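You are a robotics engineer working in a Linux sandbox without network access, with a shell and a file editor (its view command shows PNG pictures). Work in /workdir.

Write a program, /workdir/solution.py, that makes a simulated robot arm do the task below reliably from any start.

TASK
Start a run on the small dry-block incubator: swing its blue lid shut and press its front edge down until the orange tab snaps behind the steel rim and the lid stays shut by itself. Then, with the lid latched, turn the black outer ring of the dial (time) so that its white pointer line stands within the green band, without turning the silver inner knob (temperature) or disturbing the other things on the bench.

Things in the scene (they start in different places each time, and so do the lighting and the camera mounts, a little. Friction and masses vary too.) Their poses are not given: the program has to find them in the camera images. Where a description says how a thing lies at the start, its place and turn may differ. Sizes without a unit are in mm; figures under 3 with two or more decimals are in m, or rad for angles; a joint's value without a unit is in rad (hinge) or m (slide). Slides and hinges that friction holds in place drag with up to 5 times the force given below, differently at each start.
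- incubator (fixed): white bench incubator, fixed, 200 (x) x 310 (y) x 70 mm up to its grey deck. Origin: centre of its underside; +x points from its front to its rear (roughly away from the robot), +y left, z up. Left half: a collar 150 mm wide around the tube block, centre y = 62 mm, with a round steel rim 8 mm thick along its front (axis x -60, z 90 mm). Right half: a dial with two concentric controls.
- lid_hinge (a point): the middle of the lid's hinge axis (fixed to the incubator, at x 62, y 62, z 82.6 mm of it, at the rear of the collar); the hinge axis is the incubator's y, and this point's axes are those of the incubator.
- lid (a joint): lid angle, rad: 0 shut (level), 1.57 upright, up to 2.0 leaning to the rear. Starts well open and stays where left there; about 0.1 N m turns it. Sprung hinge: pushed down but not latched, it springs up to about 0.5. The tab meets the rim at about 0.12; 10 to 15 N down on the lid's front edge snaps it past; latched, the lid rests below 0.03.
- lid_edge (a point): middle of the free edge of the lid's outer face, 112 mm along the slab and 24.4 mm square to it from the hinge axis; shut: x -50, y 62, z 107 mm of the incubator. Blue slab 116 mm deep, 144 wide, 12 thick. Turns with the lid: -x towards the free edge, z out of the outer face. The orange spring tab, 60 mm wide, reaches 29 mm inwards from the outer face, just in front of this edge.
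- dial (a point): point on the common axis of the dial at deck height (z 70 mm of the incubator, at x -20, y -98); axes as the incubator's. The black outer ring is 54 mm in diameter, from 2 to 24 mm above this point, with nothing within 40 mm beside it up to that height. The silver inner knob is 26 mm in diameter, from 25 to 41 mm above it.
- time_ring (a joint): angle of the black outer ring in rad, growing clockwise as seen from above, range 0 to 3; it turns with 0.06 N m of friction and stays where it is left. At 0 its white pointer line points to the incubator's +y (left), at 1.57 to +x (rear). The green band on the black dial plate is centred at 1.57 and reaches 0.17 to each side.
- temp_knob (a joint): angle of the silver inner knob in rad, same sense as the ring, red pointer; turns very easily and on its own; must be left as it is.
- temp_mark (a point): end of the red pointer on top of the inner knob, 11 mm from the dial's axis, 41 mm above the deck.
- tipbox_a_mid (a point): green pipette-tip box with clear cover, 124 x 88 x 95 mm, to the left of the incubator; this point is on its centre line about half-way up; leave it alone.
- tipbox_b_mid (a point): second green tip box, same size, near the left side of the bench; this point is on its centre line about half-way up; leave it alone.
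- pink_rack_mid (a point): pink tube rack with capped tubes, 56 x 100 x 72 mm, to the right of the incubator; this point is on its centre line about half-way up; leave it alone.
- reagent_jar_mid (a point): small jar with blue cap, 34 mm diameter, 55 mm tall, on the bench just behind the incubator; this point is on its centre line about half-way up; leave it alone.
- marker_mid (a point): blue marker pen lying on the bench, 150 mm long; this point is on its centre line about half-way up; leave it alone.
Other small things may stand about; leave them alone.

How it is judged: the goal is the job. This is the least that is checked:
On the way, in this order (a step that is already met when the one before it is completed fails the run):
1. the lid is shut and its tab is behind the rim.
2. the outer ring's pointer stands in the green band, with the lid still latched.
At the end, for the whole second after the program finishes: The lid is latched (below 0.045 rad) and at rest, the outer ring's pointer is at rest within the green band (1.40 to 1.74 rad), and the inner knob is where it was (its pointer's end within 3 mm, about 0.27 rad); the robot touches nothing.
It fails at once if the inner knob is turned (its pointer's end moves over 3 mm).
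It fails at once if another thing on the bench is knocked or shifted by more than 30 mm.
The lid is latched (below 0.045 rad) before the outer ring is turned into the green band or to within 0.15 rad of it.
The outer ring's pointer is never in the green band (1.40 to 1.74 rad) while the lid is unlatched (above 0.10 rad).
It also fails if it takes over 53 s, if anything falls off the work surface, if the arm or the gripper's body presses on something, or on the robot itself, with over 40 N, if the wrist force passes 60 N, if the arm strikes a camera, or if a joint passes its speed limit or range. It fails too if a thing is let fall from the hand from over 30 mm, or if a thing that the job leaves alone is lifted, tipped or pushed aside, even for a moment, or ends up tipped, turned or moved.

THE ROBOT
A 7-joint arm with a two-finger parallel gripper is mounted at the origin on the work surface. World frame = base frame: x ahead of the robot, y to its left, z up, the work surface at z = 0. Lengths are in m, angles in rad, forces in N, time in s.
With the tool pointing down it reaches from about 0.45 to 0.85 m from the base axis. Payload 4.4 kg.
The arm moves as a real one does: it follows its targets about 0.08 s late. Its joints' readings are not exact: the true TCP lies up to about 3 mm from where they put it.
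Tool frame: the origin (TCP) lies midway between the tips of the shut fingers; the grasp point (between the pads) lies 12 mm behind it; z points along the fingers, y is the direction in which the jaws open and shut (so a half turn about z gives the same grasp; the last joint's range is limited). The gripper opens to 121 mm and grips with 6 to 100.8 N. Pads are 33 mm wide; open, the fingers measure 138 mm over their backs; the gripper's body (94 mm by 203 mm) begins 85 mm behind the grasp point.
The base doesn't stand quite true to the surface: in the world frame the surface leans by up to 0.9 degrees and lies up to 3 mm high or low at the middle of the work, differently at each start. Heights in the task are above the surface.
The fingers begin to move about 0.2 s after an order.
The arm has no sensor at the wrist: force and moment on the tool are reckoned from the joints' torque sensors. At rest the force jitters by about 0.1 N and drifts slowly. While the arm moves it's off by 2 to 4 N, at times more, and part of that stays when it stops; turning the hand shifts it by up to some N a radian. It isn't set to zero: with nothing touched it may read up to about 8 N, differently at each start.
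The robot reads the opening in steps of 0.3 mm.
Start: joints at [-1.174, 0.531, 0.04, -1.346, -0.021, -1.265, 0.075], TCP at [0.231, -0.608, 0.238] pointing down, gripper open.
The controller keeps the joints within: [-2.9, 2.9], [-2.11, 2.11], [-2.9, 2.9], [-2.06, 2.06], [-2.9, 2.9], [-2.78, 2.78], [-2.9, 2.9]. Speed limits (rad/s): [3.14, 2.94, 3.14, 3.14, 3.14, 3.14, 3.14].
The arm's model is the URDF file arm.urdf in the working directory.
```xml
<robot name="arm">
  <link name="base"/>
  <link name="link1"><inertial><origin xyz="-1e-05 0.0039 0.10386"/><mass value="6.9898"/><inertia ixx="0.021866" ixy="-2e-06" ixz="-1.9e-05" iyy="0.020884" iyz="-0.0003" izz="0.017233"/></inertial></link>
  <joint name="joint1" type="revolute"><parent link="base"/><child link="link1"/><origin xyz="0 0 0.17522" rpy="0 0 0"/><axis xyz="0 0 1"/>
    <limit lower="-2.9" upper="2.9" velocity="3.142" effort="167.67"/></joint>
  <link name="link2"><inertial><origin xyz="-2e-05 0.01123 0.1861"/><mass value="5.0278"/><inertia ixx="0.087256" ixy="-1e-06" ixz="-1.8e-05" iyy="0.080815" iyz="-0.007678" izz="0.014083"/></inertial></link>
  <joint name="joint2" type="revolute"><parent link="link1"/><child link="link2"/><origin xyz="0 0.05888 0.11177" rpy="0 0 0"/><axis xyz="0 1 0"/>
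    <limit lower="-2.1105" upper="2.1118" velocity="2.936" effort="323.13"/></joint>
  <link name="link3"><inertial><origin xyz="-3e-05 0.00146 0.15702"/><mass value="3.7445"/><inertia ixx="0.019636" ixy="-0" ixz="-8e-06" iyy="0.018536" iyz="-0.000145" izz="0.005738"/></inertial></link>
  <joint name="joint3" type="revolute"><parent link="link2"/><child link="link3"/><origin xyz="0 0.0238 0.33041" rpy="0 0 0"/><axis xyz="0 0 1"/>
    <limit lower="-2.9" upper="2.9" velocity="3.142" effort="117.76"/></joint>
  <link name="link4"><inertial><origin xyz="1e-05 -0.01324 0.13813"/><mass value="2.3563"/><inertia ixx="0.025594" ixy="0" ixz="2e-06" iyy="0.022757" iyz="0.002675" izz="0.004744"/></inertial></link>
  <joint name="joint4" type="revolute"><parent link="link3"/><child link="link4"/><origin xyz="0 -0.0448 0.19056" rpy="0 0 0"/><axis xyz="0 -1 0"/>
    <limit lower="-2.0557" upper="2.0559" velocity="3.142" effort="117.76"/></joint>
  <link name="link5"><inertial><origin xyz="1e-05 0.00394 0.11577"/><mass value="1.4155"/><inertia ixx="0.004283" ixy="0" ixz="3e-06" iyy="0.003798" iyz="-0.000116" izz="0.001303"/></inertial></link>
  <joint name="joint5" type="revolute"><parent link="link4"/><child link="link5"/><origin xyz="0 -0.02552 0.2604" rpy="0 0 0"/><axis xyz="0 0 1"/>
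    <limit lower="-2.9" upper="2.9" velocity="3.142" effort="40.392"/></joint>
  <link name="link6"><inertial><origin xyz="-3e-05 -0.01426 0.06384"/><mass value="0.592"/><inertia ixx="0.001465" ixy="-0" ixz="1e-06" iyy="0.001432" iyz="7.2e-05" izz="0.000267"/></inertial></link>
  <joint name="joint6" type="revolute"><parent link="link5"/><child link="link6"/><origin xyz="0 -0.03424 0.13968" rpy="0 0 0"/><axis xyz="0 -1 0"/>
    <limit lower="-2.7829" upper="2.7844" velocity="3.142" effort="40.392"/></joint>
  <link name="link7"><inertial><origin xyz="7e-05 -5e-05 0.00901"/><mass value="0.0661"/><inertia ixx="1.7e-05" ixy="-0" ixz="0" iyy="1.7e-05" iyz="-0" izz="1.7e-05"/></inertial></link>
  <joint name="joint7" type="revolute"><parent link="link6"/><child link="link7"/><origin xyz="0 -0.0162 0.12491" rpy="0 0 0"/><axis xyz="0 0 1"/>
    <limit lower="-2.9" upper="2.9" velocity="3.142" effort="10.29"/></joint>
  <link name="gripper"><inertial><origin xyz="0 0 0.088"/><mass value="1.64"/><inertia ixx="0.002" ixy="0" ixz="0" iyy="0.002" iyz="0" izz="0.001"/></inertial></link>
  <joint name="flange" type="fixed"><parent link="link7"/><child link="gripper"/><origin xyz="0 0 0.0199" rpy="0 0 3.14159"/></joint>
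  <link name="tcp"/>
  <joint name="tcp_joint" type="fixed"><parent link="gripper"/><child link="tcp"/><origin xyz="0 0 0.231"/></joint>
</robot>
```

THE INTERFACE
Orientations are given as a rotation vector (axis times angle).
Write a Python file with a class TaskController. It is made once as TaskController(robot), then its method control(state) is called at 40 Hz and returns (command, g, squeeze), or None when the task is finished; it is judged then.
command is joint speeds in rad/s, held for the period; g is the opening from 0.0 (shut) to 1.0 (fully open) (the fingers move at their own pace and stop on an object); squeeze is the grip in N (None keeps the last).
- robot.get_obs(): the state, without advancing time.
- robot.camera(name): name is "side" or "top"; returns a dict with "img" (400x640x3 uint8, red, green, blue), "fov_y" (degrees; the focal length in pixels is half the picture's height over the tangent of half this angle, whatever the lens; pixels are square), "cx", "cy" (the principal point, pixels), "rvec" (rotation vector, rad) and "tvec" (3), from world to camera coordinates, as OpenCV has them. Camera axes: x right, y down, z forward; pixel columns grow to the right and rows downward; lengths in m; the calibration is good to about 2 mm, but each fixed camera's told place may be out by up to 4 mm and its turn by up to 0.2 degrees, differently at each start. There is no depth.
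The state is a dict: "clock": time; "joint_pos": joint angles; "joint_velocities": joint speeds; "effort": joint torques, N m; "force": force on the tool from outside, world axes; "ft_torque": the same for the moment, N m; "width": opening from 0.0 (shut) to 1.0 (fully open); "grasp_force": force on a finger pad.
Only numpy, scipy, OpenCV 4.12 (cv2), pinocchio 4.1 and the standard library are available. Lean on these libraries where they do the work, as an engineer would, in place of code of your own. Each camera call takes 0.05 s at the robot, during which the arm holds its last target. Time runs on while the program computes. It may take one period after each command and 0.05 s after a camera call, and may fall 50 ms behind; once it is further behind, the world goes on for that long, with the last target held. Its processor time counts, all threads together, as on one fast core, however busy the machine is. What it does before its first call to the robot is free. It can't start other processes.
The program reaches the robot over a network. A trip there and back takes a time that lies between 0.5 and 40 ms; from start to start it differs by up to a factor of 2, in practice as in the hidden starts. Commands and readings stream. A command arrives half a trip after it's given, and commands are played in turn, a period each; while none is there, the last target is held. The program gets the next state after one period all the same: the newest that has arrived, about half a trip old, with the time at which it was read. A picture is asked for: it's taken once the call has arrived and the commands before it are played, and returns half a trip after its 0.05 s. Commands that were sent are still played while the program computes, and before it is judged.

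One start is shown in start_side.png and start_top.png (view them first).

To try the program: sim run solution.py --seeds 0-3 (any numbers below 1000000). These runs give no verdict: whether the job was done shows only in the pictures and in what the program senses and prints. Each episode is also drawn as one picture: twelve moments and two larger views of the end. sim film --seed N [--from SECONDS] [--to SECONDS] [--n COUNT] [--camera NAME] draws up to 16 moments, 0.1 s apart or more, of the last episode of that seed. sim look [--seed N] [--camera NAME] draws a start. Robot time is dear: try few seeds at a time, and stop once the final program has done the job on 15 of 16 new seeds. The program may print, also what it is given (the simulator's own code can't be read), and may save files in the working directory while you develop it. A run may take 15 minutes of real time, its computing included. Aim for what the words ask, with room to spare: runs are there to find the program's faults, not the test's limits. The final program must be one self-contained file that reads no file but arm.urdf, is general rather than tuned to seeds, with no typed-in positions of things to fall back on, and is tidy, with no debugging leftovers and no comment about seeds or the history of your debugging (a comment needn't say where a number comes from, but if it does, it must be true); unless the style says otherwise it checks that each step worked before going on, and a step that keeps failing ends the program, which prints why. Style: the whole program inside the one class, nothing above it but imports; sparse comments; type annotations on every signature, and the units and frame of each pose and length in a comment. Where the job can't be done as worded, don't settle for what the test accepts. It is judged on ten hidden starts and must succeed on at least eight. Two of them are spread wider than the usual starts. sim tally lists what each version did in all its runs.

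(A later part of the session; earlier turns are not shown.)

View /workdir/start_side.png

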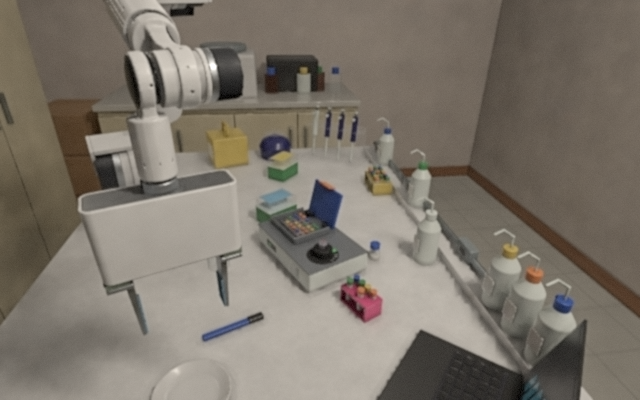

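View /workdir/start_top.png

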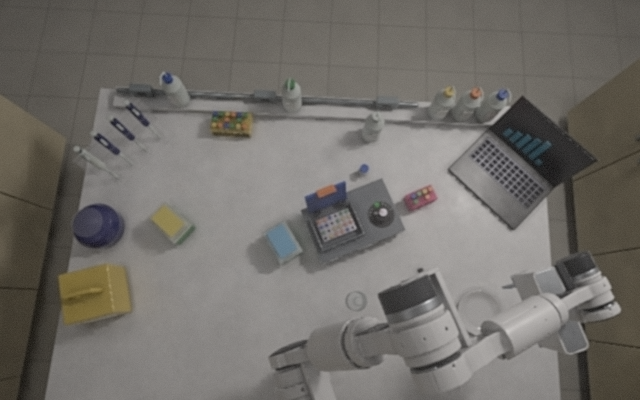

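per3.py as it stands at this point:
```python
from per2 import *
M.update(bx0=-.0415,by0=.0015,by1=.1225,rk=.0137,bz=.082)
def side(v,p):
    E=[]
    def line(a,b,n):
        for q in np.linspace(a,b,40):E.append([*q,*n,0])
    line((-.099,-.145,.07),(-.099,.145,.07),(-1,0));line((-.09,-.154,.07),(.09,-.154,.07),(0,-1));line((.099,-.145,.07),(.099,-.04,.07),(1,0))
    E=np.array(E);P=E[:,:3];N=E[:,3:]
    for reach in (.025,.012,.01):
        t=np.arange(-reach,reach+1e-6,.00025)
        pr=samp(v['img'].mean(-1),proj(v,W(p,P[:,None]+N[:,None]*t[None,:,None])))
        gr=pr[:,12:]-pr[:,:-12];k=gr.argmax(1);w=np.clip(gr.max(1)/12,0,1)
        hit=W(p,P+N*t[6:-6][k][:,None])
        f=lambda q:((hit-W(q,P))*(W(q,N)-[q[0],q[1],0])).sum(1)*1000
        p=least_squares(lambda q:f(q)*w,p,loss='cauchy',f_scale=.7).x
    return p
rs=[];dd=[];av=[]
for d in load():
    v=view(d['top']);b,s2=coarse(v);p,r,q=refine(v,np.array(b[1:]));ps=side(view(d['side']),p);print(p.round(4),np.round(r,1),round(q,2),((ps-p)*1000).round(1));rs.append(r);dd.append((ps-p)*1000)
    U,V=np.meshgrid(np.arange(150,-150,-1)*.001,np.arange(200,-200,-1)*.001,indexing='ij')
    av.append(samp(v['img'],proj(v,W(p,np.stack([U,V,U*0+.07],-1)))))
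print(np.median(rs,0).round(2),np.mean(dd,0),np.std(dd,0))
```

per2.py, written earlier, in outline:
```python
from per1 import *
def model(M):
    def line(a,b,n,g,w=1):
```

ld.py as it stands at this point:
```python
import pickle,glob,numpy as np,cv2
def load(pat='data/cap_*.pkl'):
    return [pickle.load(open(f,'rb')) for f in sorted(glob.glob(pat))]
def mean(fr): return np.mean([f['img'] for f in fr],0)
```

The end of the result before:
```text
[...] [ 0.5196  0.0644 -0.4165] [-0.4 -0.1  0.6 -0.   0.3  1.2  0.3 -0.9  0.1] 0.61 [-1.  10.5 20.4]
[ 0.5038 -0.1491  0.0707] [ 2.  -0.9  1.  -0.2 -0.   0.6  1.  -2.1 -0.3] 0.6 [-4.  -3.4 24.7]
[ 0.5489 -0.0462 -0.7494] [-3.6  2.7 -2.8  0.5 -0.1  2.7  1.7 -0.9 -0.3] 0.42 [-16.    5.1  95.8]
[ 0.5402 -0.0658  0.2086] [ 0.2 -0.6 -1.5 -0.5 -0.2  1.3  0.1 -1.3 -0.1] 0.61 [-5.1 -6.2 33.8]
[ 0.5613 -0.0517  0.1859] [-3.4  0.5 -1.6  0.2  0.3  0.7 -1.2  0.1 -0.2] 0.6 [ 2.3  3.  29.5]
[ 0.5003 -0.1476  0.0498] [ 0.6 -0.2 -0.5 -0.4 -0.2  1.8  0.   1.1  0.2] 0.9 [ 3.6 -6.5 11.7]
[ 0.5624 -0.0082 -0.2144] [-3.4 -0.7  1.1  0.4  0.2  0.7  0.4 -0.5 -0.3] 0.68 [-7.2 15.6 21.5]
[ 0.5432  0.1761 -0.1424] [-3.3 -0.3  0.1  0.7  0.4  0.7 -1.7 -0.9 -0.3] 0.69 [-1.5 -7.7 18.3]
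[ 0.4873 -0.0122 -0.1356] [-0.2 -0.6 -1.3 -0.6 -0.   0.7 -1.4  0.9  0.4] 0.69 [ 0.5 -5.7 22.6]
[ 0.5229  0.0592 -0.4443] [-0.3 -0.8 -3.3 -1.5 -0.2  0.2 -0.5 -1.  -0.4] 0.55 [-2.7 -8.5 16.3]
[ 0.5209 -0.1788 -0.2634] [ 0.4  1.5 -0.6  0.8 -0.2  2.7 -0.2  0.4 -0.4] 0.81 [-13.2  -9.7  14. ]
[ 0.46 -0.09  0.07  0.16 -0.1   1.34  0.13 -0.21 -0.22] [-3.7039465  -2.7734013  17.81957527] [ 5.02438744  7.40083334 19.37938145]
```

```bash
cd /workdir; sed -i 's/bx0=-.0415/bx0=-.038/' per3.py; python3 per3.py
```

```text
[ 0.5677  0.0469 -0.0253] [ 1.2 -0.3  2.5  0.  -0.3  0.5  0.3 -2.2 -0.3] 0.58 [ -6.4 -12.9  20.6]
[0.4372 0.1126 0.6164] [ 2.   1.6  3.4 -3.5 -0.5  0.9  0.8 -0.1  0.1] 0.6 [  7.7 -23.   -8.3]
[ 0.5578  0.0511 -0.1339] [-3.1 -3.3  0.9  3.4 -0.7 -1.4  2.8 -3.5 -0.2] 0.34 [-0.7  6.4 -9.2]
[ 0.5159 -0.1285 -0.3315] [-0.1  3.5  3.4  0.4 -0.1 -0.2  0.1 -1.  -0.6] 0.77 [-6.7 -8.6 12.5]
[ 0.5487 -0.068  -0.2594] [-0.3 -0.2 -0.  -0.7 -0.  -0.5 -0.9  0.1 -0.3] 0.94 [-0.2  1.   1.9]
[0.5806 0.1669 0.3389] [ 1.2 -0.4  3.3 -0.6 -0.3  0.6  0.4 -0.9 -0.1] 0.74 [ 0.2 -6.4 13.6]
[ 0.4892 -0.0591  0.1842] [ 0.   0.7  1.   0.8  0.6 -0.2  0.8  0.2  0.5] 0.88 [ 3.3  2.4 -7.1]
[ 5.839e-01 -4.000e-04 -4.304e-01] [ 1.2 -0.5 -2.4 -0.5  0.   0.8 -0.9 -1.5 -0.4] 0.65 [-7.2 -4.3 12.9]
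[ 0.4484 -0.1022 -0.2213] [-0.   3.4 -0.8 -0.7  0.2  0.2 -0.7  0.2 -0.4] 0.91 [ 4.3 -3.2  2.5]
[ 0.46    0.0062 -0.1018] [ 1.2 -0.  -0.3  0.3 -0.2  0.7 -1.2 -0.  -0.1] 0.9 [ -1.9 -10.    6.2]
[ 0.5828 -0.0476  0.411 ] [ 1.3 -0.3  2.  -3.5 -0.4  0.6  1.2 -1.  -0.2] 0.56 [-10.1 -10.7  15.1]
[ 0.501   0.0351 -0.0014] [ 0.2  2.6  1.9  0.   0.1 -0.1  0.3  0.2  0.4] 0.7 [-2.6  2.5  0.7]
[ 0.5556  0.1515 -0.3647] [-0.5  0.2 -0.6 -0.4 -0.1  0.2 -2.9  0.1 -0.9] 0.77 [-9.3 -2.4  4.8]
[0.5112 0.0444 0.0896] [-1.3  0.1  0.   0.3 -0.2  0.3 -0.3 -0.4 -0.2] 0.74 [ -2.3 -12.3  11.4]
[ 0.568   0.1171 -0.0375] [ 1.   0.   1.6 -0.1  0.2  1.3  0.4 -0.9 -0.3] 0.77 [-7.2 15.6 10.7]
[ 0.5792 -0.0424 -0.7087] [ 0.1 -1.1  0.6  0.9  0.   0.4  0.   1.  -0.2] 0.79 [ -3.7 -15.2   9. ]
[0.5903 0.0181 0.2027] [ 0.8  0.1  0.1  0.8 -0.2  0.6 -0.4  0.4 -0.2] 0.89 [-0.5  2.9  9.6]
[0.4799 0.069  0.0564] [-0.2  3.5  0.5 -0.1 -0.1 -0.9  1.3  2.3  0. ] 0.78 [0.3 3.2 2.2]
[ 0.5834 -0.0194 -0.0129] [ 0.3  0.7  1.7 -2.6 -0.3  0.7  0.9  0.1  0. ] 0.7 [ 2.7 10.5  4.5]
[ 0.5328  0.1233 -0.2742] [ 0.3 -0.3 -1.3  0.8  0.4  0.5 -2.2  0.1 -0. ] 0.82 [-4.  -7.1 13. ]
[ 0.4873 -0.0674 -0.0011] [ 0.4  0.3  0.1  0.7  0.   0.  -0.1 -0.  -0.4] 0.88 [-0.2 -4.3  4.8]
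[ 0.5181  0.0652 -0.4001] [-0.6 -0.1  1.7 -0.   0.3  0.3  0.1 -0.8  0.1] 0.65 [ 1.7 12.7  4.1]
[ 0.5015 -0.1489  0.0928] [ 1.1 -0.8  1.2  0.2  0.   0.7  0.6 -1.5 -0.4] 0.73 [-1.7 -3.4  2.5]
[ 0.5491 -0.0466 -0.7536] [-3.5  2.4 -2.8  0.5 -0.   0.9  1.7 -1.9 -0.4] 0.46 [-15.9   5.3  97.4]
[ 0.5383 -0.0659  0.2268] [-0.2  0.1  2.7 -0.2 -0.   0.7 -0.1 -1.3 -0.1] 0.68 [-3.5 -5.3 15.4]
[ 0.5593 -0.052   0.2034] [-1.8 -0.3 -0.6  0.1  0.2  0.2 -1.4  0.2 -0.3] 0.67 [ 4.3  3.2 12. ]
[ 0.4994 -0.1475  0.0582] [-0.5 -0.1 -0.4 -0.4 -0.2 -0.3  0.1  1.3  0. ] 0.9 [ 4.5 -6.8  3.1]
[ 0.5607 -0.0077 -0.197 ] [-2.5 -0.4  1.3  0.5  0.2  0.1  0.  -0.9 -0.1] 0.7 [-10.2  -8.4   3.1]
[ 0.5414  0.1766 -0.1264] [-1.   0.3  0.5  0.5  0.3  0.3 -1.9 -0.6 -0.4] 0.7 [ 0.4 -8.3  3. ]
[ 0.4855 -0.0116 -0.1175] [-0.4 -0.4 -0.7 -0.8 -0.4  0.3 -1.7  0.8  0. ] 0.75 [ 2.2 -6.8  4.9]
[ 0.521   0.0604 -0.4242] [-0.5 -0.4 -3.4 -3.2 -0.4  0.1 -0.7 -0.5 -0.3] 0.59 [-0.8 -9.6 -4.3]
[ 0.5205 -0.1785 -0.2598] [-0.1  1.1 -0.5  0.5 -0.3 -0.3 -0.4  0.5 -0.4] 0.87 [-12.9 -10.2  11.2]
[-0.04 -0.    0.51  0.01 -0.05  0.27  0.03 -0.05 -0.24] [-2.38254032 -3.54679928  8.86655454] [ 5.37495075  8.29710355 17.34598608]
```

```bash
cd /workdir; cat > per4.py <<'E'
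from per2 import *
M.update(bx0=-.038,by0=.0015,by1=.1225,rk=.0137,bz=.082)
D=load();ims=[]
for i in (2,23,30,10):
    v=view(D[i]['top']);b,s2=coarse(v);p,r,q=refine(v,np.array(b[1:]));print(b,p)
    row=[]
    for k in ('top','side'):
        v=view(D[i][k]);c=proj(v,W(p,np.array([0,0,.08]))).astype(int);o=c-[70,50]
        im=cv2.resize((v['img']*1.3).clip(0,255).astype('uint8')[o[1]:o[1]+100,o[0]:o[0]+140,::-1],None,fx=5,fy=5,interpolation=cv2.INTER_CUBIC)
        for u in proj(v,W(p,model(M)[0])): cv2.circle(im,tuple(((u-o+.5)*5).astype(int)),1,(0,0,255),-1)
        row.append(im)
    ims.append(np.hstack(row))
cv2.imwrite('/tmp/z.png',np.vstack(ims))
E
python3 per4.py
```

View /tmp/z.png

```text
(0.4572097659111023, np.float64(0.5550000000000004), np.float64(0.05000000000000071), np.float64(-0.09999999999999898)) [ 0.55779887  0.05109015 -0.13386473]
(0.5335003733634949, np.float64(0.5500000000000004), np.float64(-0.044999999999999374), np.float64(-0.7499999999999996)) [ 0.54905857 -0.04656189 -0.75359191]
(0.4987064301967621, np.float64(0.5250000000000004), np.float64(0.06000000000000072), np.float64(-0.4499999999999993)) [ 0.5209862   0.06042637 -0.42422788]
(0.48361486196517944, np.float64(0.5950000000000004), np.float64(-0.044999999999999374), np.float64(0.3500000000000014)) [ 0.58277949 -0.04756212  0.41098517]
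```

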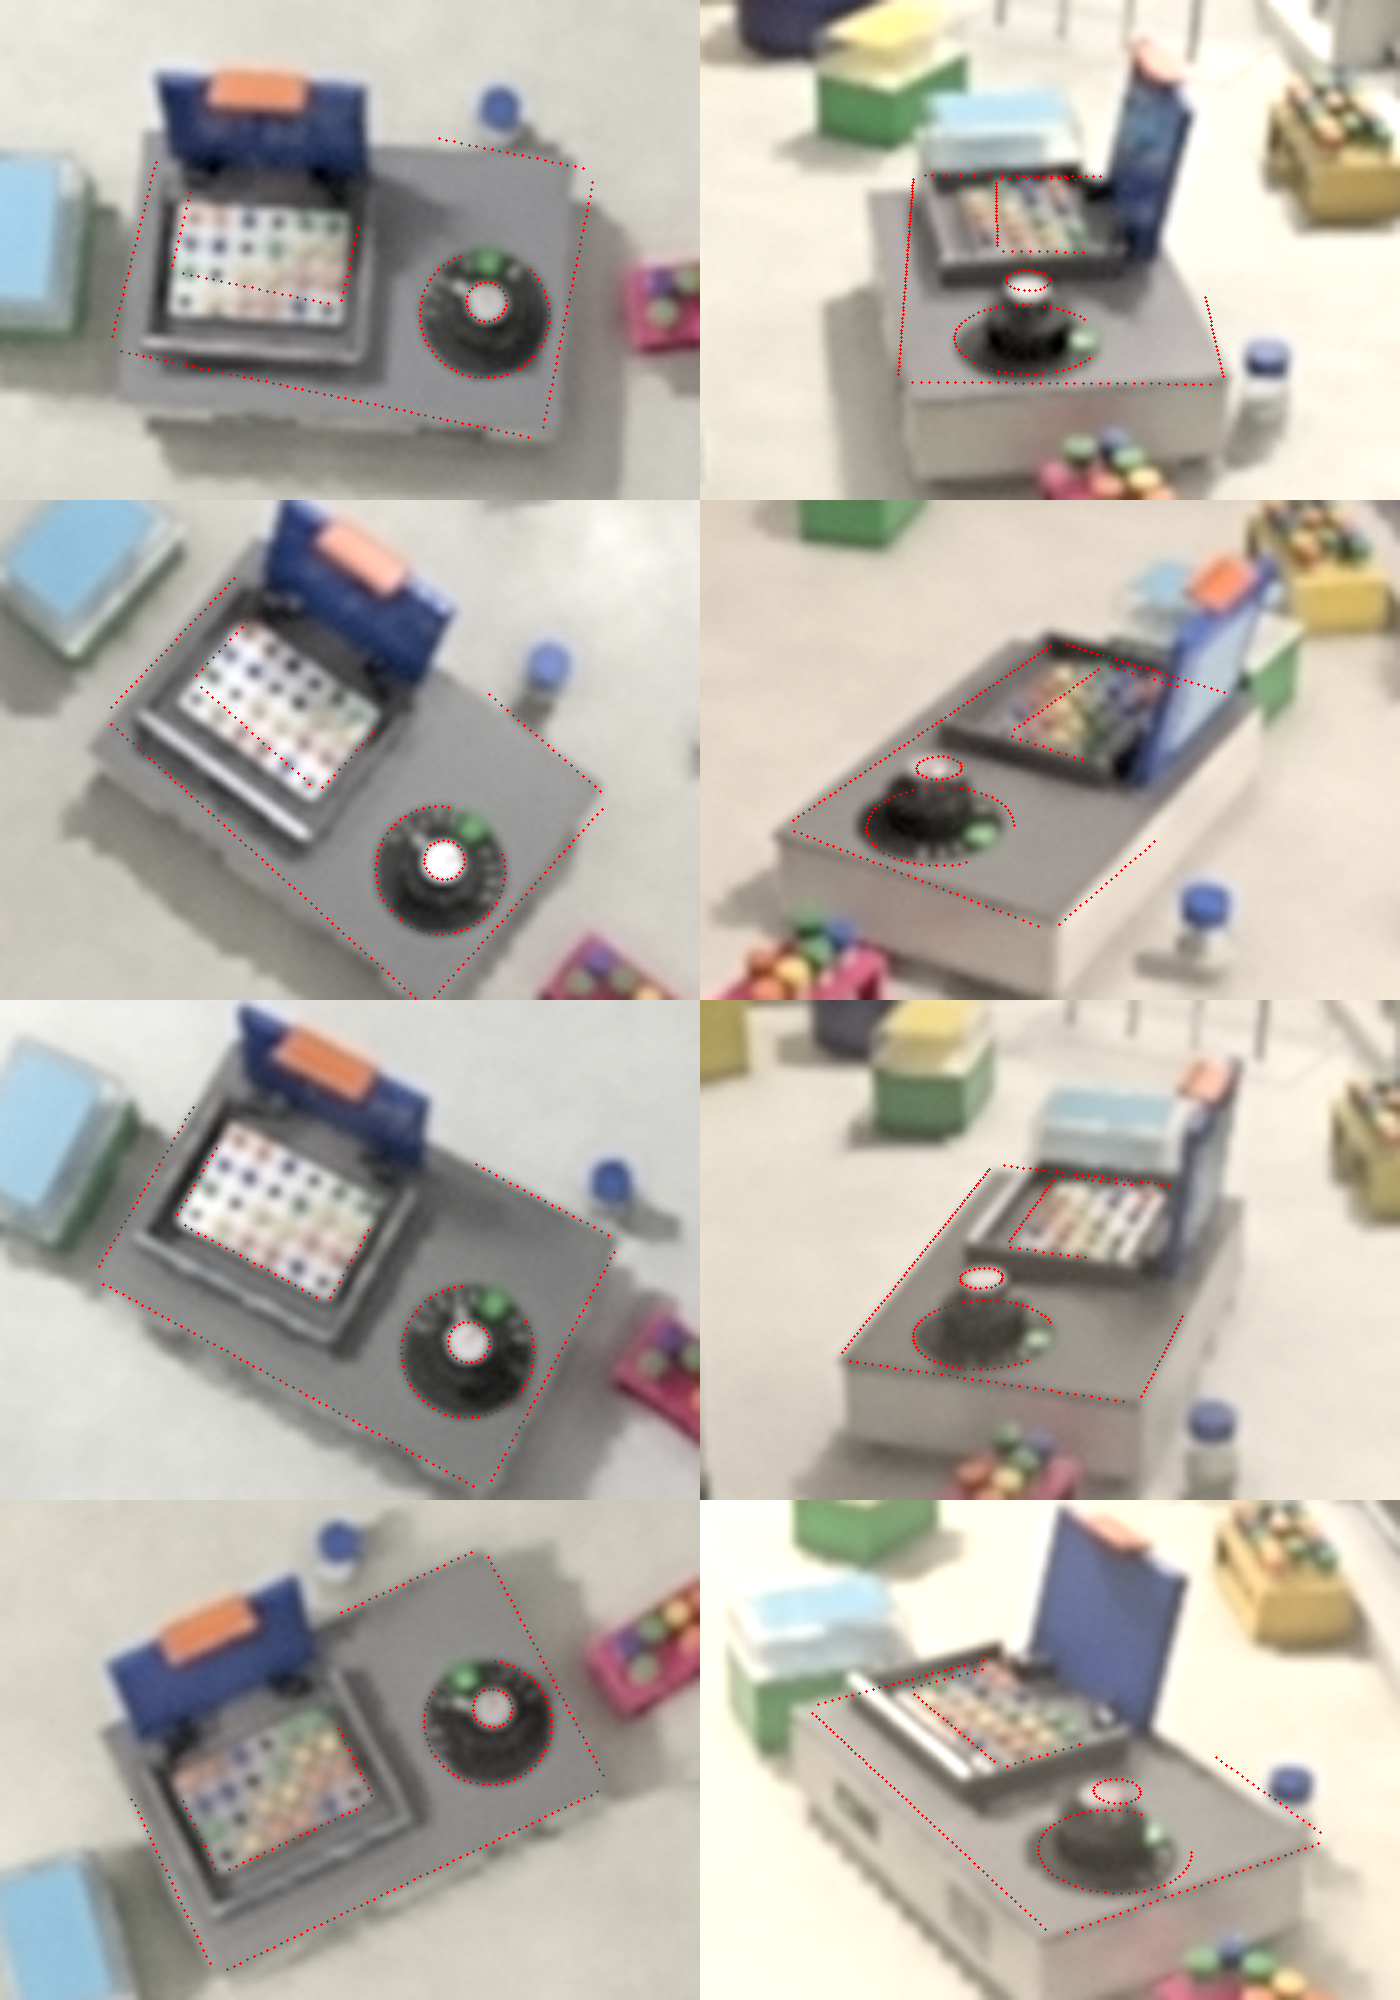

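```bash
cd /workdir; cat > solution.py <<'E'
from __future__ import annotations

from collections.abc import Callable, Generator
from typing import Any

import cv2
import numpy as np
import pinocchio as pin
from scipy.optimize import least_squares
from scipy.special import ndtr


class TaskController:
    """Latches the incubator's lid, then turns its time ring into the green band.

    Lengths are in m, angles in rad, forces in N. A tool pose is (x, y, z, yaw, swivel):
    the TCP in the world frame with the fingers down, the tool's x axis at yaw about
    world z, and joint 3 at swivel. A placement is the incubator's (x, y, yaw) in the
    world frame. Steps are generators that yield one command per period.
    """

    DT = 0.025  # s
    JOINT_SPEED = 2.2  # rad/s
    FULL_OPENING = 0.121  # m between the pads
    FINGER_HALF_WIDTH = 0.0165  # m along the tool's x
    TRAVEL_Z = 0.26  # m, world frame, clear of the open lid
    PARK_RADIUS = 0.52  # m from the base axis

    # m, incubator frame
    DECK_Z = 0.070
    RING_TOP_Z = 0.094
    KNOB_TOP_Z = 0.111
    LID_TOP_Z = 0.107
    DIAL = np.array([-0.020, -0.098, 0.070])
    HINGE = np.array([0.062, 0.062, 0.0826])
    # m from the hinge axis: along the slab to its free edge, square to it to its outer face
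    LID_LENGTH = 0.112
    LID_FACE = 0.0244
    # m, diameter and radii about the dial's axis
    RING_DIAMETER = 0.054
    PLATE_RADIUS = 0.0455
    KNOB_RADIUS = 0.0137

    BAND = 1.57  # rad, ring angle at the middle of the green band
    BAND_TOLERANCE = 0.09  # rad
    PRESS_FORCE = 26.0  # N
    GUARD_FORCE = 30.0  # N
    TRIES = 3

    class Failure(Exception):
        """A step could not be done."""

    def __init__(self, robot: Any) -> None:
        self.model = pin.buildModelFromUrdf("arm.urdf")
        self.data = self.model.createData()
        self.tcp = self.model.getFrameId("tcp")
        self.outline = self.make_outline()
        self.robot = robot
        self.state = robot.get_obs()
        self.q = np.array(self.state["joint_pos"], float)
        self.pose = self.tool_pose(self.q)
        self.place = np.zeros(3)
        self.height_error = 0.0  # m, world z: how far the incubator lies above its nominal height
        self.force_zero = np.array(self.state["force"], float)
        self.opening = self.FULL_OPENING
        self.squeeze = 20.0
        self.steps = self.run()

    def control(self, state: dict) -> tuple[np.ndarray, float, float] | None:
        self.state = state
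        try:
            return next(self.steps, None)
        except self.Failure as failure:
            print(f"Stopped: {failure}")
            return None

    # The task

    def run(self) -> Generator:
        view = yield from self.find_incubator()
        lid, ring = self.lid_angle(view), self.ring_angle(view)
        print(f"Incubator at {self.place.round(3)}, lid {lid:.2f}, ring {ring:.2f}")

        for attempt in range(self.TRIES):
            yield from self.shut_lid(lid, self.PRESS_FORCE + 6.0 * attempt)
            view = yield from self.park_and_look()
            lid = self.lid_angle(view)
            print(f"Lid at {lid:.2f}")
            if lid < 0.1:
                break
        else:
            raise self.Failure("the lid does not stay latched")

        for _ in range(self.TRIES):
            yield from self.turn_ring(self.BAND - ring)
            view = yield from self.park_and_look()
            ring = self.ring_angle(view)
            print(f"Ring at {ring:.2f}")
            if abs(ring - self.BAND) < self.BAND_TOLERANCE:
                break
        else:
            raise self.Failure("the ring's pointer does not reach the green band")
        if self.lid_angle(view) > 0.1:
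            raise self.Failure("the lid has come open again")
        print("Done: lid latched, pointer in the green band")

    def find_incubator(self) -> Generator:
        for attempt in range(2):
            if attempt:
                yield from self.move(self.changed(z=self.TRAVEL_Z + 0.04))
                yield from self.park(1.3)
            view = self.look()
            self.place, support = self.locate(view)
            if support > 0.5:
                return view
        raise self.Failure("the incubator is not to be seen")

    def park(self, azimuth: float) -> Generator:
        """Moves the arm out of the top camera's way; azimuth is about world z."""
        x, y = self.PARK_RADIUS * np.cos(azimuth), self.PARK_RADIUS * np.sin(azimuth)
        yield from self.move(np.array([x, y, self.TRAVEL_Z, self.easy_yaw(azimuth), 0.0]))
        yield from self.wait(0.15)

    def park_and_look(self) -> Generator:
        hinge = self.to_world(self.HINGE)
        yield from self.park(np.arctan2(hinge[1], hinge[0]) + 0.8)
        return self.look()

    def shut_lid(self, angle: float, force: float) -> Generator:
        """Pushes the lid along its arc from behind with shut fingers, then presses it home."""
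        azimuth = np.arctan2(self.place[1], self.place[0])
        yaw = self.place[2] + np.pi * np.round((self.easy_yaw(azimuth) - self.place[2]) / np.pi)
        first, last = max(angle, 0.3) + 0.22, 0.3
        start = self.push_point(first)
        above = np.r_[start[:2], self.TRAVEL_Z]
        swivel = self.choose_swivel([above, start, self.push_point(0.0)], yaw)

        def on_arc(a: float) -> np.ndarray:
            return np.r_[self.push_point(a), yaw, swivel]

        self.opening, self.squeeze = 0.0, 40.0
        yield from self.move(np.r_[above, yaw, swivel])
        yield from self.tare()
        yield from self.move(on_arc(first), speed=0.15, guard=15.0)
        yield from self.follow(lambda s: on_arc(first + s * (last - first)),
                               0.8 + 1.3 * (first - last), self.GUARD_FORCE)

        angle, held = last, 0.0
        deadline = self.state["clock"] + 7.0
        while held < 0.25 and angle > -0.15 and self.state["clock"] < deadline:
            pressing = self.force()[2]
            angle -= self.DT * np.clip(0.008 * (force + 2.0 - pressing), -0.1, 0.2)
            held = held + self.DT if pressing > force - 2.0 else 0.0
            yield self.command(on_arc(angle))
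        if held:
            self.height_error = self.tool_pose(self.state["joint_pos"])[2] - self.LID_TOP_Z
        yield from self.move(self.changed(z=self.pose[2] + 0.03), speed=0.08)
        yield from self.move(self.changed(z=0.21))

    def push_point(self, angle: float) -> np.ndarray:
        """TCP (m, world frame) at which the fingers' front side holds the lid at this angle."""
        along = np.interp(angle, [0.3, 1.9], [0.098, 0.082])
        point = self.lid_points(angle, np.array([along, 0.0, self.LID_FACE]))
        edge = self.lid_points(angle, np.array([self.LID_LENGTH, 0.0, self.LID_FACE]))
        point[0] = max(point[0], edge[0]) + self.FINGER_HALF_WIDTH
        return self.to_world(point)

    def turn_ring(self, turn: float) -> Generator:
        """Centres on the ring by feel in two directions, then turns it clockwise by turn."""
        grip = self.to_world(self.DIAL + [0.0, 0.0, 0.008 + self.height_error])
        above = np.r_[grip[:2], 0.17]
        quarter = np.copysign(np.pi / 2, turn)
        yaw = self.easy_yaw(np.arctan2(grip[1], grip[0])) - quarter / 2
        swivel = self.choose_swivel([above, grip], yaw)

        self.opening = self.RING_DIAMETER + 0.036
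        yield from self.move(np.r_[above, yaw, swivel])
        yield from self.tare()
        yield from self.move(np.r_[grip, yaw, swivel], speed=0.12, guard=15.0)
        yield from self.grip_ring()
        yield from self.release_ring()
        yield from self.move(self.changed(yaw=yaw + quarter), guard=self.GUARD_FORCE)
        yield from self.grip_ring()

        self.squeeze = 45.0
        yield from self.wait(0.35)
        yaw = self.pose[3]
        count = int((0.6 + 1.4 * abs(turn)) / self.DT)
        for s in self.ease(np.arange(1, count + 1) / count):
            self.check_force(self.GUARD_FORCE)
            pose = self.changed(yaw=yaw - s * turn)
            pose[:2] += self.DT * 0.0002 * self.force()[:2]
            yield self.command(pose)
        yield from self.wait(0.25)
        yield from self.release_ring()
        yield from self.move(self.changed(z=0.19))

    def grip_ring(self) -> Generator:
        """Closes on the ring, giving way along the jaws until both pads bear on it."""
        yield from self.tare()
        jaws = np.array([np.sin(self.pose[3]), -np.cos(self.pose[3])])
        # The order stays wider than the inner knob, so a miss cannot pinch it.
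        self.opening, self.squeeze = self.RING_DIAMETER - 0.014, 12.0
        settled = 0.0
        for _ in range(int(4.0 / self.DT)):
            push = self.force()[:2] @ jaws
            excess = self.state["width"] * self.FULL_OPENING - self.RING_DIAMETER
            pose = self.pose.copy()
            pose[:2] += jaws * self.DT * 0.0008 * np.sign(push) * np.clip(abs(push) - 1.5, 0, 12)
            yield self.command(pose)
            holding = abs(excess) < 0.003 and abs(push) < 4.0 and self.state["grasp_force"] > 4.0
            settled = settled + self.DT if holding else 0.0
            if settled > 0.25:
                return
        yield from self.release_ring()
        yield from self.move(self.changed(z=0.19))
        raise self.Failure("the fingers do not close on the ring")

    def release_ring(self) -> Generator:
        self.opening = self.RING_DIAMETER + 0.030
        for _ in range(int(1.5 / self.DT)):
            if self.state["width"] * self.FULL_OPENING > self.opening - 0.004:
                return
            yield self.command(self.pose)
        raise self.Failure("the fingers do not open")

    # Motion

    def tool_pose(self, q: np.ndarray) -> np.ndarray:
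        pin.framesForwardKinematics(self.model, self.data, np.asarray(q, float))
        frame = self.data.oMf[self.tcp]
        return np.r_[frame.translation, np.arctan2(frame.rotation[1, 0], frame.rotation[0, 0]), q[2]]

    def solve(self, pose: np.ndarray, seed: np.ndarray) -> np.ndarray | None:
        """Joint angles for a tool pose, or None if it is out of reach."""
        goal = pin.rpy.rpyToMatrix(np.pi, 0.0, pose[3])
        free = [0, 1, 3, 4, 5, 6]
        q = seed.copy()
        q[2] = pose[4]
        for _ in range(40):
            pin.framesForwardKinematics(self.model, self.data, q)
            frame = self.data.oMf[self.tcp]
            error = np.r_[pose[:3] - frame.translation, pin.log3(goal @ frame.rotation.T)]
            if np.abs(error).max() < 1e-6:
                return q
            jacobian = pin.computeFrameJacobian(self.model, self.data, q, self.tcp,
                                                pin.LOCAL_WORLD_ALIGNED)[:, free]
            step = np.linalg.lstsq(jacobian, error, rcond=1e-4)[0]
            q[free] += step / max(1.0, np.abs(step).max() / 0.4)
        return None

    def margin(self, q: np.ndarray | None) -> float:
        """Angle left to the nearest joint limit or to a straight elbow."""
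        if q is None:
            return -np.inf
        return min((q - self.model.lowerPositionLimit).min(),
                   (self.model.upperPositionLimit - q).min(), -q[3] - 0.25)

    def choose_swivel(self, points: list[np.ndarray], yaw: float) -> float:
        """Least elbow swivel that reaches all points (m, world frame) with room to spare."""
        for swivel in sorted(np.arange(-1.2, 1.21, 0.1), key=abs):
            if all(self.margin(self.solve(np.r_[p, yaw, swivel], self.q)) > 0.09 for p in points):
                return float(swivel)
        raise self.Failure("the incubator is out of reach")

    @staticmethod
    def easy_yaw(azimuth: float) -> float:
        """Tool yaw that keeps the last joint mid-range with the arm at this azimuth."""
        return azimuth

    def changed(self, z: float | None = None, yaw: float | None = None) -> np.ndarray:
        pose = self.pose.copy()
        pose[2] = pose[2] if z is None else z
        pose[3] = pose[3] if yaw is None else yaw
        return pose

    def command(self, pose: np.ndarray) -> tuple[np.ndarray, float, float]:
        q = self.solve(pose, self.q)
        if self.margin(q) < 0.01:
            raise self.Failure(f"the pose {pose.round(3)} is out of reach")
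        speed = (q - self.q) / self.DT
        speed /= max(1.0, np.abs(speed).max() / self.JOINT_SPEED)
        self.q = self.q + speed * self.DT
        self.pose = pose
        return speed, self.opening / self.FULL_OPENING, self.squeeze

    @staticmethod
    def ease(s: np.ndarray) -> np.ndarray:
        return 0.5 - 0.5 * np.cos(np.pi * s)

    def follow(self, path: Callable[[float], np.ndarray], duration: float,
               guard: float = np.inf) -> Generator:
        count = int(np.ceil(duration / self.DT))
        for s in self.ease(np.arange(1, count + 1) / count):
            self.check_force(guard)
            yield self.command(path(s))

    def move(self, goal: np.ndarray, speed: float = 0.4, guard: float = np.inf) -> Generator:
        """Moves to a tool pose, swinging about the base axis; speed is the mean in m/s."""
        a, b = (np.r_[np.hypot(p[0], p[1]), np.arctan2(p[1], p[0]), p[2:]] for p in (self.pose, goal))

        def path(s: float) -> np.ndarray:
            p = a + s * (b - a)
            return np.r_[p[0] * np.cos(p[1]), p[0] * np.sin(p[1]), p[2:]]

        joint_travel = np.abs(self.solve(goal, self.q) - self.q).max()
        duration = 0.3 + max(np.linalg.norm(goal[:3] - self.pose[:3]) / speed, joint_travel / 1.2)
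        yield from self.follow(path, duration, guard)

    def wait(self, duration: float) -> Generator:
        for _ in range(round(duration / self.DT)):
            yield self.command(self.pose)

    def tare(self) -> Generator:
        yield from self.wait(0.3)
        self.force_zero = np.array(self.state["force"], float)

    def force(self) -> np.ndarray:
        """Contact force on the tool (N, world axes)."""
        return self.state["force"] - self.force_zero

    def check_force(self, limit: float) -> None:
        if np.linalg.norm(self.force()) > limit:
            raise self.Failure(f"unexpected contact at {self.pose[:3].round(3)}")

    # Geometry and vision

    def to_world(self, points: np.ndarray, place: np.ndarray | None = None) -> np.ndarray:
        """Points (m) from the incubator frame to the world frame."""
        x, y, yaw = self.place if place is None else place
        return points @ pin.rpy.rpyToMatrix(0.0, 0.0, yaw).T + [x, y, 0.0]

    def lid_points(self, angle: float, points: np.ndarray) -> np.ndarray:
        """Points (m from the hinge: along the slab, left, out of its face) to the incubator frame."""
        c, s = np.cos(angle), np.sin(angle)
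        return self.HINGE + points @ np.array([[-c, 0.0, s], [0.0, 1.0, 0.0], [s, 0.0, c]])

    def look(self) -> dict:
        """A mean of top pictures, with the matrix that projects world points (m) into it."""
        frames = [self.robot.camera("top") for _ in range(6)]
        camera = frames[0]
        image = np.mean([frame["img"] for frame in frames], axis=0, dtype=np.float32)
        focal = image.shape[0] / 2 / np.tan(np.radians(camera["fov_y"]) / 2)
        intrinsics = np.array([[focal, 0, camera["cx"]], [0, focal, camera["cy"]], [0, 0, 1]])
        extrinsics = np.c_[cv2.Rodrigues(np.asarray(camera["rvec"], float))[0], camera["tvec"]]
        return {"image": image, "grey": cv2.cvtColor(image, cv2.COLOR_RGB2GRAY),
                "matrix": intrinsics @ extrinsics}

    @staticmethod
    def project(view: dict, points: np.ndarray) -> np.ndarray:
        h = points @ view["matrix"][:, :3].T + view["matrix"][:, 3]
        return h[..., :2] / h[..., 2:]

    def sample(self, view: dict, points: np.ndarray, layer: str = "grey") -> np.ndarray:
        """The picture at a 2-D array of points (m, world frame)."""
        pixels = self.project(view, points).astype(np.float32)
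        return cv2.remap(view[layer], pixels, None, cv2.INTER_CUBIC, borderMode=cv2.BORDER_REPLICATE)

    def make_outline(self) -> tuple[np.ndarray, np.ndarray, np.ndarray]:
        """Edge points (m, incubator frame), their directions from dark to bright, and weights."""
        deck, block = self.DECK_Z, 0.082
        lines = [((-0.099, -0.145, deck), (-0.099, 0.145, deck), (-1, 0), 0.5),
                 ((0.099, -0.145, deck), (0.099, -0.040, deck), (1, 0), 0.5),
                 ((-0.090, -0.154, deck), (0.090, -0.154, deck), (0, -1), 0.5),
                 ((-0.090, 0.154, deck), (0.040, 0.154, deck), (0, 1), 0.5),
                 ((-0.038, 0.010, block), (-0.038, 0.114, block), (1, 0), 1.0),
                 ((-0.034, 0.0015, block), (0.020, 0.0015, block), (0, 1), 1.0),
                 ((-0.034, 0.1225, block), (0.020, 0.1225, block), (0, -1), 1.0)]
        rows = [[*point, *normal, 0, weight] for a, b, normal, weight in lines
                for point in np.linspace(a, b, int(np.linalg.norm(np.subtract(a, b)) / 0.005))]
        for radius, z, sign, angles in (
                (self.PLATE_RADIUS, deck, 1, np.arange(0.55, 5.75, 0.1)),
                (self.KNOB_RADIUS, self.KNOB_TOP_Z, -1, np.arange(0, 6.2, 0.25))):
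            for angle in angles:
                out = np.array([np.cos(angle), np.sin(angle)])
                rows.append([*(self.DIAL[:2] + radius * out), z, *(sign * out), 0, 1.0])
        table = np.array(rows)
        return table[:, :3], table[:, 3:6], table[:, 6]

    def locate(self, view: dict) -> tuple[np.ndarray, float]:
        """The incubator's placement and the share of its outline that the picture bears out."""
        rough = self.match_template(view)
        dial = self.to_world(self.DIAL, rough)
        fits = []
        for yaw in rough[2] + np.linspace(-0.12, 0.12, 5):
            origin = dial - self.to_world(self.DIAL, np.array([0.0, 0.0, yaw]))
            fits.append(self.fit_outline(view, np.r_[origin[:2], yaw]))
        return max(fits, key=lambda fit: fit[1])

    def match_template(self, view: dict) -> np.ndarray:
        """Rough placement, from a plan view of the whole bench at deck height."""
        cell, half = 0.005, 42  # m, cells

        def band_pass(plan: np.ndarray) -> np.ndarray:
            return cv2.GaussianBlur(plan, (0, 0), 0.8) - cv2.GaussianBlur(plan, (0, 0), 5)

        grid = np.mgrid[0.1:1.15:cell, -0.75:0.75:cell].transpose(1, 2, 0)
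        bench = self.sample(view, np.dstack([grid, np.full(grid.shape[:2], self.DECK_Z)]))
        bench = band_pass(np.log(bench.clip(5)))
        u, v = np.mgrid[-half:half + 1, -half:half + 1] * cell
        matches = []
        for yaw in np.arange(-1.5, 1.51, 0.05):
            x, y = u * np.cos(yaw) + v * np.sin(yaw), v * np.cos(yaw) - u * np.sin(yaw)
            across, radius = abs(y - self.HINGE[1]), np.hypot(x - self.DIAL[0], y - self.DIAL[1])
            shade = np.zeros(u.shape, np.float32)
            shade[(abs(x) < 0.100) & (abs(y) < 0.155)] = -0.5  # deck
            shade[(abs(x - 0.008) < 0.060) & (across < 0.075)] = -0.9  # collar
            shade[(abs(x - 0.006) < 0.042) & (across < 0.061)] = -0.1  # tube block
            shade[radius < self.PLATE_RADIUS] = -1.3
            shade[np.hypot(x - self.DIAL[0] - 0.008, y - self.DIAL[1]) < self.KNOB_RADIUS] = -0.3
            scores = cv2.matchTemplate(bench, band_pass(shade), cv2.TM_CCOEFF_NORMED)
            _, score, _, (column, row) = cv2.minMaxLoc(scores)
            matches.append((score, *grid[row + half, column + half], yaw))
        return np.array(max(matches)[1:])

    def fit_outline(self, view: dict, place: np.ndarray) -> tuple[np.ndarray, float]:
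        points, normals, trust = self.outline
        for reach in (0.012, 0.008, 0.005, 0.005):  # m to each side of an edge
            offsets = np.arange(-reach, reach + 1e-6, 0.00025)
            profiles = self.sample(view, self.to_world(
                points[:, None] + normals[:, None] * offsets[:, None], place))
            slopes = profiles[:, 12:] - profiles[:, :-12]
            peak = slopes.argmax(axis=1)
            found = (peak > 0) & (peak < slopes.shape[1] - 1)
            weights = trust * found * np.clip(slopes.max(axis=1) / 12, 0, 1)
            edges = self.to_world(points + normals * offsets[peak + 6, None], place)

            def misfit(p: np.ndarray) -> np.ndarray:
                directions = self.to_world(normals, p * [0, 0, 1])
                return ((edges - self.to_world(points, p)) * directions).sum(axis=1) / 0.0007

            place = least_squares(lambda p: weights * misfit(p), place, loss="cauchy", max_nfev=10).x
        return place, float(weights @ (abs(misfit(place)) < 3) / trust.sum())

    def lid_angle(self, view: dict) -> float:
        """The angle at which the slab and the tab best cover the blue and orange pixels."""
        zoom, half = 4, 45  # half in pixels
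        centre = self.project(view, self.to_world(self.HINGE + [-0.02, 0.0, 0.04]))
        patch = cv2.getRectSubPix(view["image"], (2 * half + 1,) * 2, tuple(centre))
        patch = cv2.resize(patch, None, fx=zoom, fy=zoom, interpolation=cv2.INTER_CUBIC)
        patch *= np.median(patch.mean(axis=2, keepdims=True) / patch.clip(1), axis=(0, 1))
        tint = (patch[..., 2] - patch[..., 0]) / (patch.mean(axis=2) + 20)
        blue, orange = np.clip(tint / 0.25 - 1, -1, 1), np.clip(-tint / 0.25 - 1, -1, 1)

        def cover(angle: float, along: tuple, side: float, out: tuple) -> np.ndarray:
            corners = np.array([[a, s, o] for a in along for s in (-side, side) for o in out])
            pixels = self.project(view, self.to_world(self.lid_points(angle, corners)))
            pixels = (pixels - centre + half + 0.5) * zoom - 0.5
            hull = cv2.convexHull(np.round(pixels * 16).astype(np.int32))
            return cv2.fillConvexPoly(np.zeros(tint.shape, np.uint8), hull, 1, shift=4) > 0

        def score(angle: float) -> float:
            edge, face = self.LID_LENGTH, self.LID_FACE
            slab = cover(angle, (edge - 0.116, edge), 0.072, (face - 0.012, face))
            tab = cover(angle, (edge, edge + 0.005), 0.030, (face - 0.029, face))
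            return float(blue[slab & ~tab].sum() + 2 * orange[tab].sum())

        return float(max(np.arange(-0.1, 2.1, 0.02), key=score))

    def ring_angle(self, view: dict) -> float:
        """The pointer angle that best explains the ring's top face in a blurred model of the dial."""
        blur = 0.0026  # m
        centre = np.round(self.project(view, self.to_world(np.r_[self.DIAL[:2], self.RING_TOP_Z])))
        pixels = (centre + np.mgrid[-14:15, -14:15].reshape(2, -1).T).astype(int)

        def on_plane(z: float) -> np.ndarray:
            """Where the pixels fall at height z (m from the dial's axis, incubator axes)."""
            square = np.array([[0, 0], [1, 0], [1, 1], [0, 1]]) * 0.05
            seen = self.project(view, self.to_world(np.c_[square + self.DIAL[:2], np.full(4, z)]))
            mapping = cv2.getPerspectiveTransform(seen.astype(np.float32), square.astype(np.float32))
            return cv2.perspectiveTransform(pixels[None].astype(float), mapping)[0]

        def within(value: np.ndarray, low: float, high: float) -> np.ndarray:
            return ndtr((value - low) / blur) - ndtr((value - high) / blur)

        pixels = pixels[np.linalg.norm(on_plane(self.RING_TOP_Z), axis=1) < 0.028]
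        grey = view["grey"][pixels[:, 1], pixels[:, 0]]
        top, knob, plate = (on_plane(z) for z in (self.RING_TOP_Z, self.KNOB_TOP_Z, self.DECK_Z))
        knob_radius, top_radius = np.linalg.norm(knob, axis=1), np.linalg.norm(top, axis=1)
        knob_top = within(knob_radius, -1, self.KNOB_RADIUS)
        knob_rim = within(knob_radius, self.KNOB_RADIUS - 0.001, self.KNOB_RADIUS + 0.001)
        beyond = within(top_radius, self.RING_DIAMETER / 2, 1)
        band = beyond * within(plate[:, 0], 0.030, 0.044) * within(plate[:, 1], -0.006, 0.006)
        rest = np.c_[np.ones(len(grey)), top, knob_top, knob_rim, knob_rim[:, None] * knob,
                     within(top_radius, -1, self.KNOB_RADIUS), beyond, band]
        angles = np.arange(-0.15, 3.15, 0.005)
        along, across = top @ [np.sin(angles), np.cos(angles)], top @ [np.cos(angles), -np.sin(angles)]
        pointers = within(along, 0.014, 0.027) * within(across, -0.0015, 0.0015) * (1 - knob_top)[:, None]
        basis = np.linalg.qr(rest)[0]
        pointers -= basis @ (basis.T @ pointers)
        grey = grey - basis @ (basis.T @ grey)
        match = grey @ pointers / np.linalg.norm(pointers, axis=0) / np.linalg.norm(grey)
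        self.dbg = (match.max(), match[abs(angles - angles[match.argmax()]) > 0.4].max())
        if match.max() < 0.2:
            raise self.Failure("the ring's pointer is not to be seen")
        return float(angles[match.argmax()])
E
cat > off.py <<'E'
from ld import *
import time,sys
from solution import TaskController as T
class R:
    def __init__(s,d): s.d=d;s.i=0
    def get_obs(s): return s.d['st']
    def camera(s,n): s.i+=1;return s.d[n][s.i%len(s.d[n])]
def dialpic(c,v,a):
    U,V=np.meshgrid(np.arange(50,-50,-.5)*.001,np.arange(50,-50,-.5)*.001,indexing='ij')
    im=c.sample(v,c.to_world(np.stack([U-.02,V-.098,U*0+.094],-1)),'image')
    im=(im*1.6).clip(0,255).astype('uint8')[:,:,::-1].copy()
    for r in (0,58,64,70):cv2.circle(im,(int(100-r*np.cos(a)),int(100-r*np.sin(a))),1,(0,0,255),-1)
    return im
if __name__=='__main__':
  ims=[]
  for d in load():
    c=T(R(d));t=time.process_time();v=c.look();c.place,s=c.locate(v);t1=time.process_time();l=c.lid_angle(v);t2=time.process_time();a=c.ring_angle(v)
    print(c.place.round(4),'sup %.2f lid %.2f ring %.3f'%(s,l,a),np.round(getattr(c,'dbg',0),2),np.round([t1-t,t2-t1,time.process_time()-t2],2))
    ims.append(dialpic(c,v,a))
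  print(c.pose)
  cv2.imwrite('/tmp/z.png',np.vstack([np.hstack(ims[i:i+8]) for i in range(0,32,8)]))
E
OMP_NUM_THREADS=1 python3 off.py
```

View /tmp/z.png

```text
[ 0.5676  0.0469 -0.0248] sup 0.69 lid 1.36 ring 0.850 [0.86 0.01] [0.13 0.03 0.01]
[0.4373 0.1126 0.6171] sup 0.73 lid 1.82 ring 0.685 [ 0.88 -0.01] [0.12 0.03 0.01]
[0.5443 0.0548 0.0054] sup 0.64 lid 1.74 ring 0.595 [0.89 0.1 ] [0.12 0.03 0.01]
[ 0.516  -0.1285 -0.3314] sup 0.83 lid 1.62 ring 0.450 [0.89 0.  ] [0.12 0.03 0.01]
[ 0.5487 -0.068  -0.259 ] sup 0.96 lid 1.52 ring 0.515 [0.84 0.09] [0.11 0.03 0.01]
[0.5804 0.1668 0.3365] sup 0.79 lid 1.62 ring 0.810 [ 0.87 -0.01] [0.12 0.03 0.01]
[ 0.4892 -0.0593  0.1827] sup 0.88 lid 1.72 ring 0.560 [0.88 0.1 ] [0.12 0.03 0.01]
[ 5.842e-01 -2.000e-04 -4.292e-01] sup 0.73 lid 1.20 ring 0.555 [0.84 0.12] [0.12 0.03 0.01]
[ 0.4484 -0.1022 -0.2209] sup 0.93 lid 1.42 ring 0.575 [0.89 0.07] [0.12 0.03 0.01]
[ 0.46    0.0062 -0.102 ] sup 0.91 lid 1.22 ring 0.290 [0.88 0.04] [0.12 0.03 0.01]
[ 0.5828 -0.0478  0.4126] sup 0.67 lid 1.76 ring 0.825 [0.86 0.05] [0.13 0.03 0.01]
[ 0.5011  0.0351 -0.0012] sup 0.77 lid 1.54 ring 0.415 [0.92 0.04] [0.12 0.03 0.01]
[ 0.5557  0.1517 -0.3635] sup 0.77 lid 1.20 ring 0.870 [0.81 0.09] [0.12 0.03 0.01]
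[0.5112 0.0445 0.09  ] sup 0.82 lid 1.60 ring 0.200 [0.87 0.03] [0.12 0.03 0.01]
[ 0.568   0.1171 -0.037 ] sup 0.84 lid 1.68 ring 0.915 [ 0.87 -0.  ] [0.12 0.03 0.01]
[ 0.5792 -0.0424 -0.7081] sup 0.83 lid 1.68 ring 0.735 [0.74 0.05] [0.12 0.03 0.01]
[0.5903 0.018  0.2032] sup 0.90 lid 1.28 ring 0.460 [0.85 0.08] [0.12 0.03 0.01]
[0.48   0.069  0.0563] sup 0.82 lid 1.82 ring 0.260 [0.92 0.06] [0.12 0.03 0.01]
[ 0.5835 -0.0195 -0.0113] sup 0.76 lid 1.80 ring 0.755 [ 0.91 -0.02] [0.12 0.03 0.01]
[ 0.5329  0.1233 -0.2739] sup 0.82 lid 1.66 ring 0.585 [0.82 0.08] [0.12 0.03 0.01]
[ 0.4874 -0.0674 -0.0012] sup 0.91 lid 1.66 ring 0.610 [0.87 0.05] [0.12 0.03 0.01]
[ 0.5179  0.0652 -0.3991] sup 0.75 lid 1.36 ring 0.525 [0.87 0.14] [0.12 0.03 0.01]
[ 0.5014 -0.1489  0.0933] sup 0.78 lid 1.62 ring 0.475 [0.87 0.1 ] [0.12 0.03 0.01]
[ 0.5431 -0.0396 -0.6618] sup 0.71 lid 1.80 ring 0.175 [0.78 0.16] [0.12 0.03 0.01]
[ 0.5384 -0.0658  0.2285] sup 0.75 lid 1.22 ring 0.670 [0.88 0.07] [0.12 0.03 0.01]
[ 0.5594 -0.0519  0.2055] sup 0.75 lid 1.50 ring 0.620 [0.85 0.02] [0.12 0.03 0.01]
[ 0.4995 -0.1475  0.0586] sup 0.93 lid 1.82 ring 0.285 [0.87 0.07] [0.12 0.03 0.01]
[ 0.5605 -0.0075 -0.1972] sup 0.78 lid 1.68 ring 0.605 [0.84 0.08] [0.12 0.03 0.01]
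[ 0.5414  0.1766 -0.1239] sup 0.79 lid 1.22 ring 0.710 [0.82 0.03] [0.12 0.03 0.01]
[ 0.4855 -0.0116 -0.1161] sup 0.84 lid 1.42 ring 0.240 [0.85 0.12] [0.12 0.03 0.01]
[ 0.521   0.0604 -0.423 ] sup 0.71 lid 1.66 ring 0.840 [0.78 0.1 ] [0.12 0.03 0.01]
[ 0.5205 -0.1785 -0.2598] sup 0.89 lid 1.62 ring 0.910 [0.72 0.19] [0.12 0.03 0.01]
[ 0.23079463 -0.60764701  0.23846182 -1.20787892  0.04036517]
```

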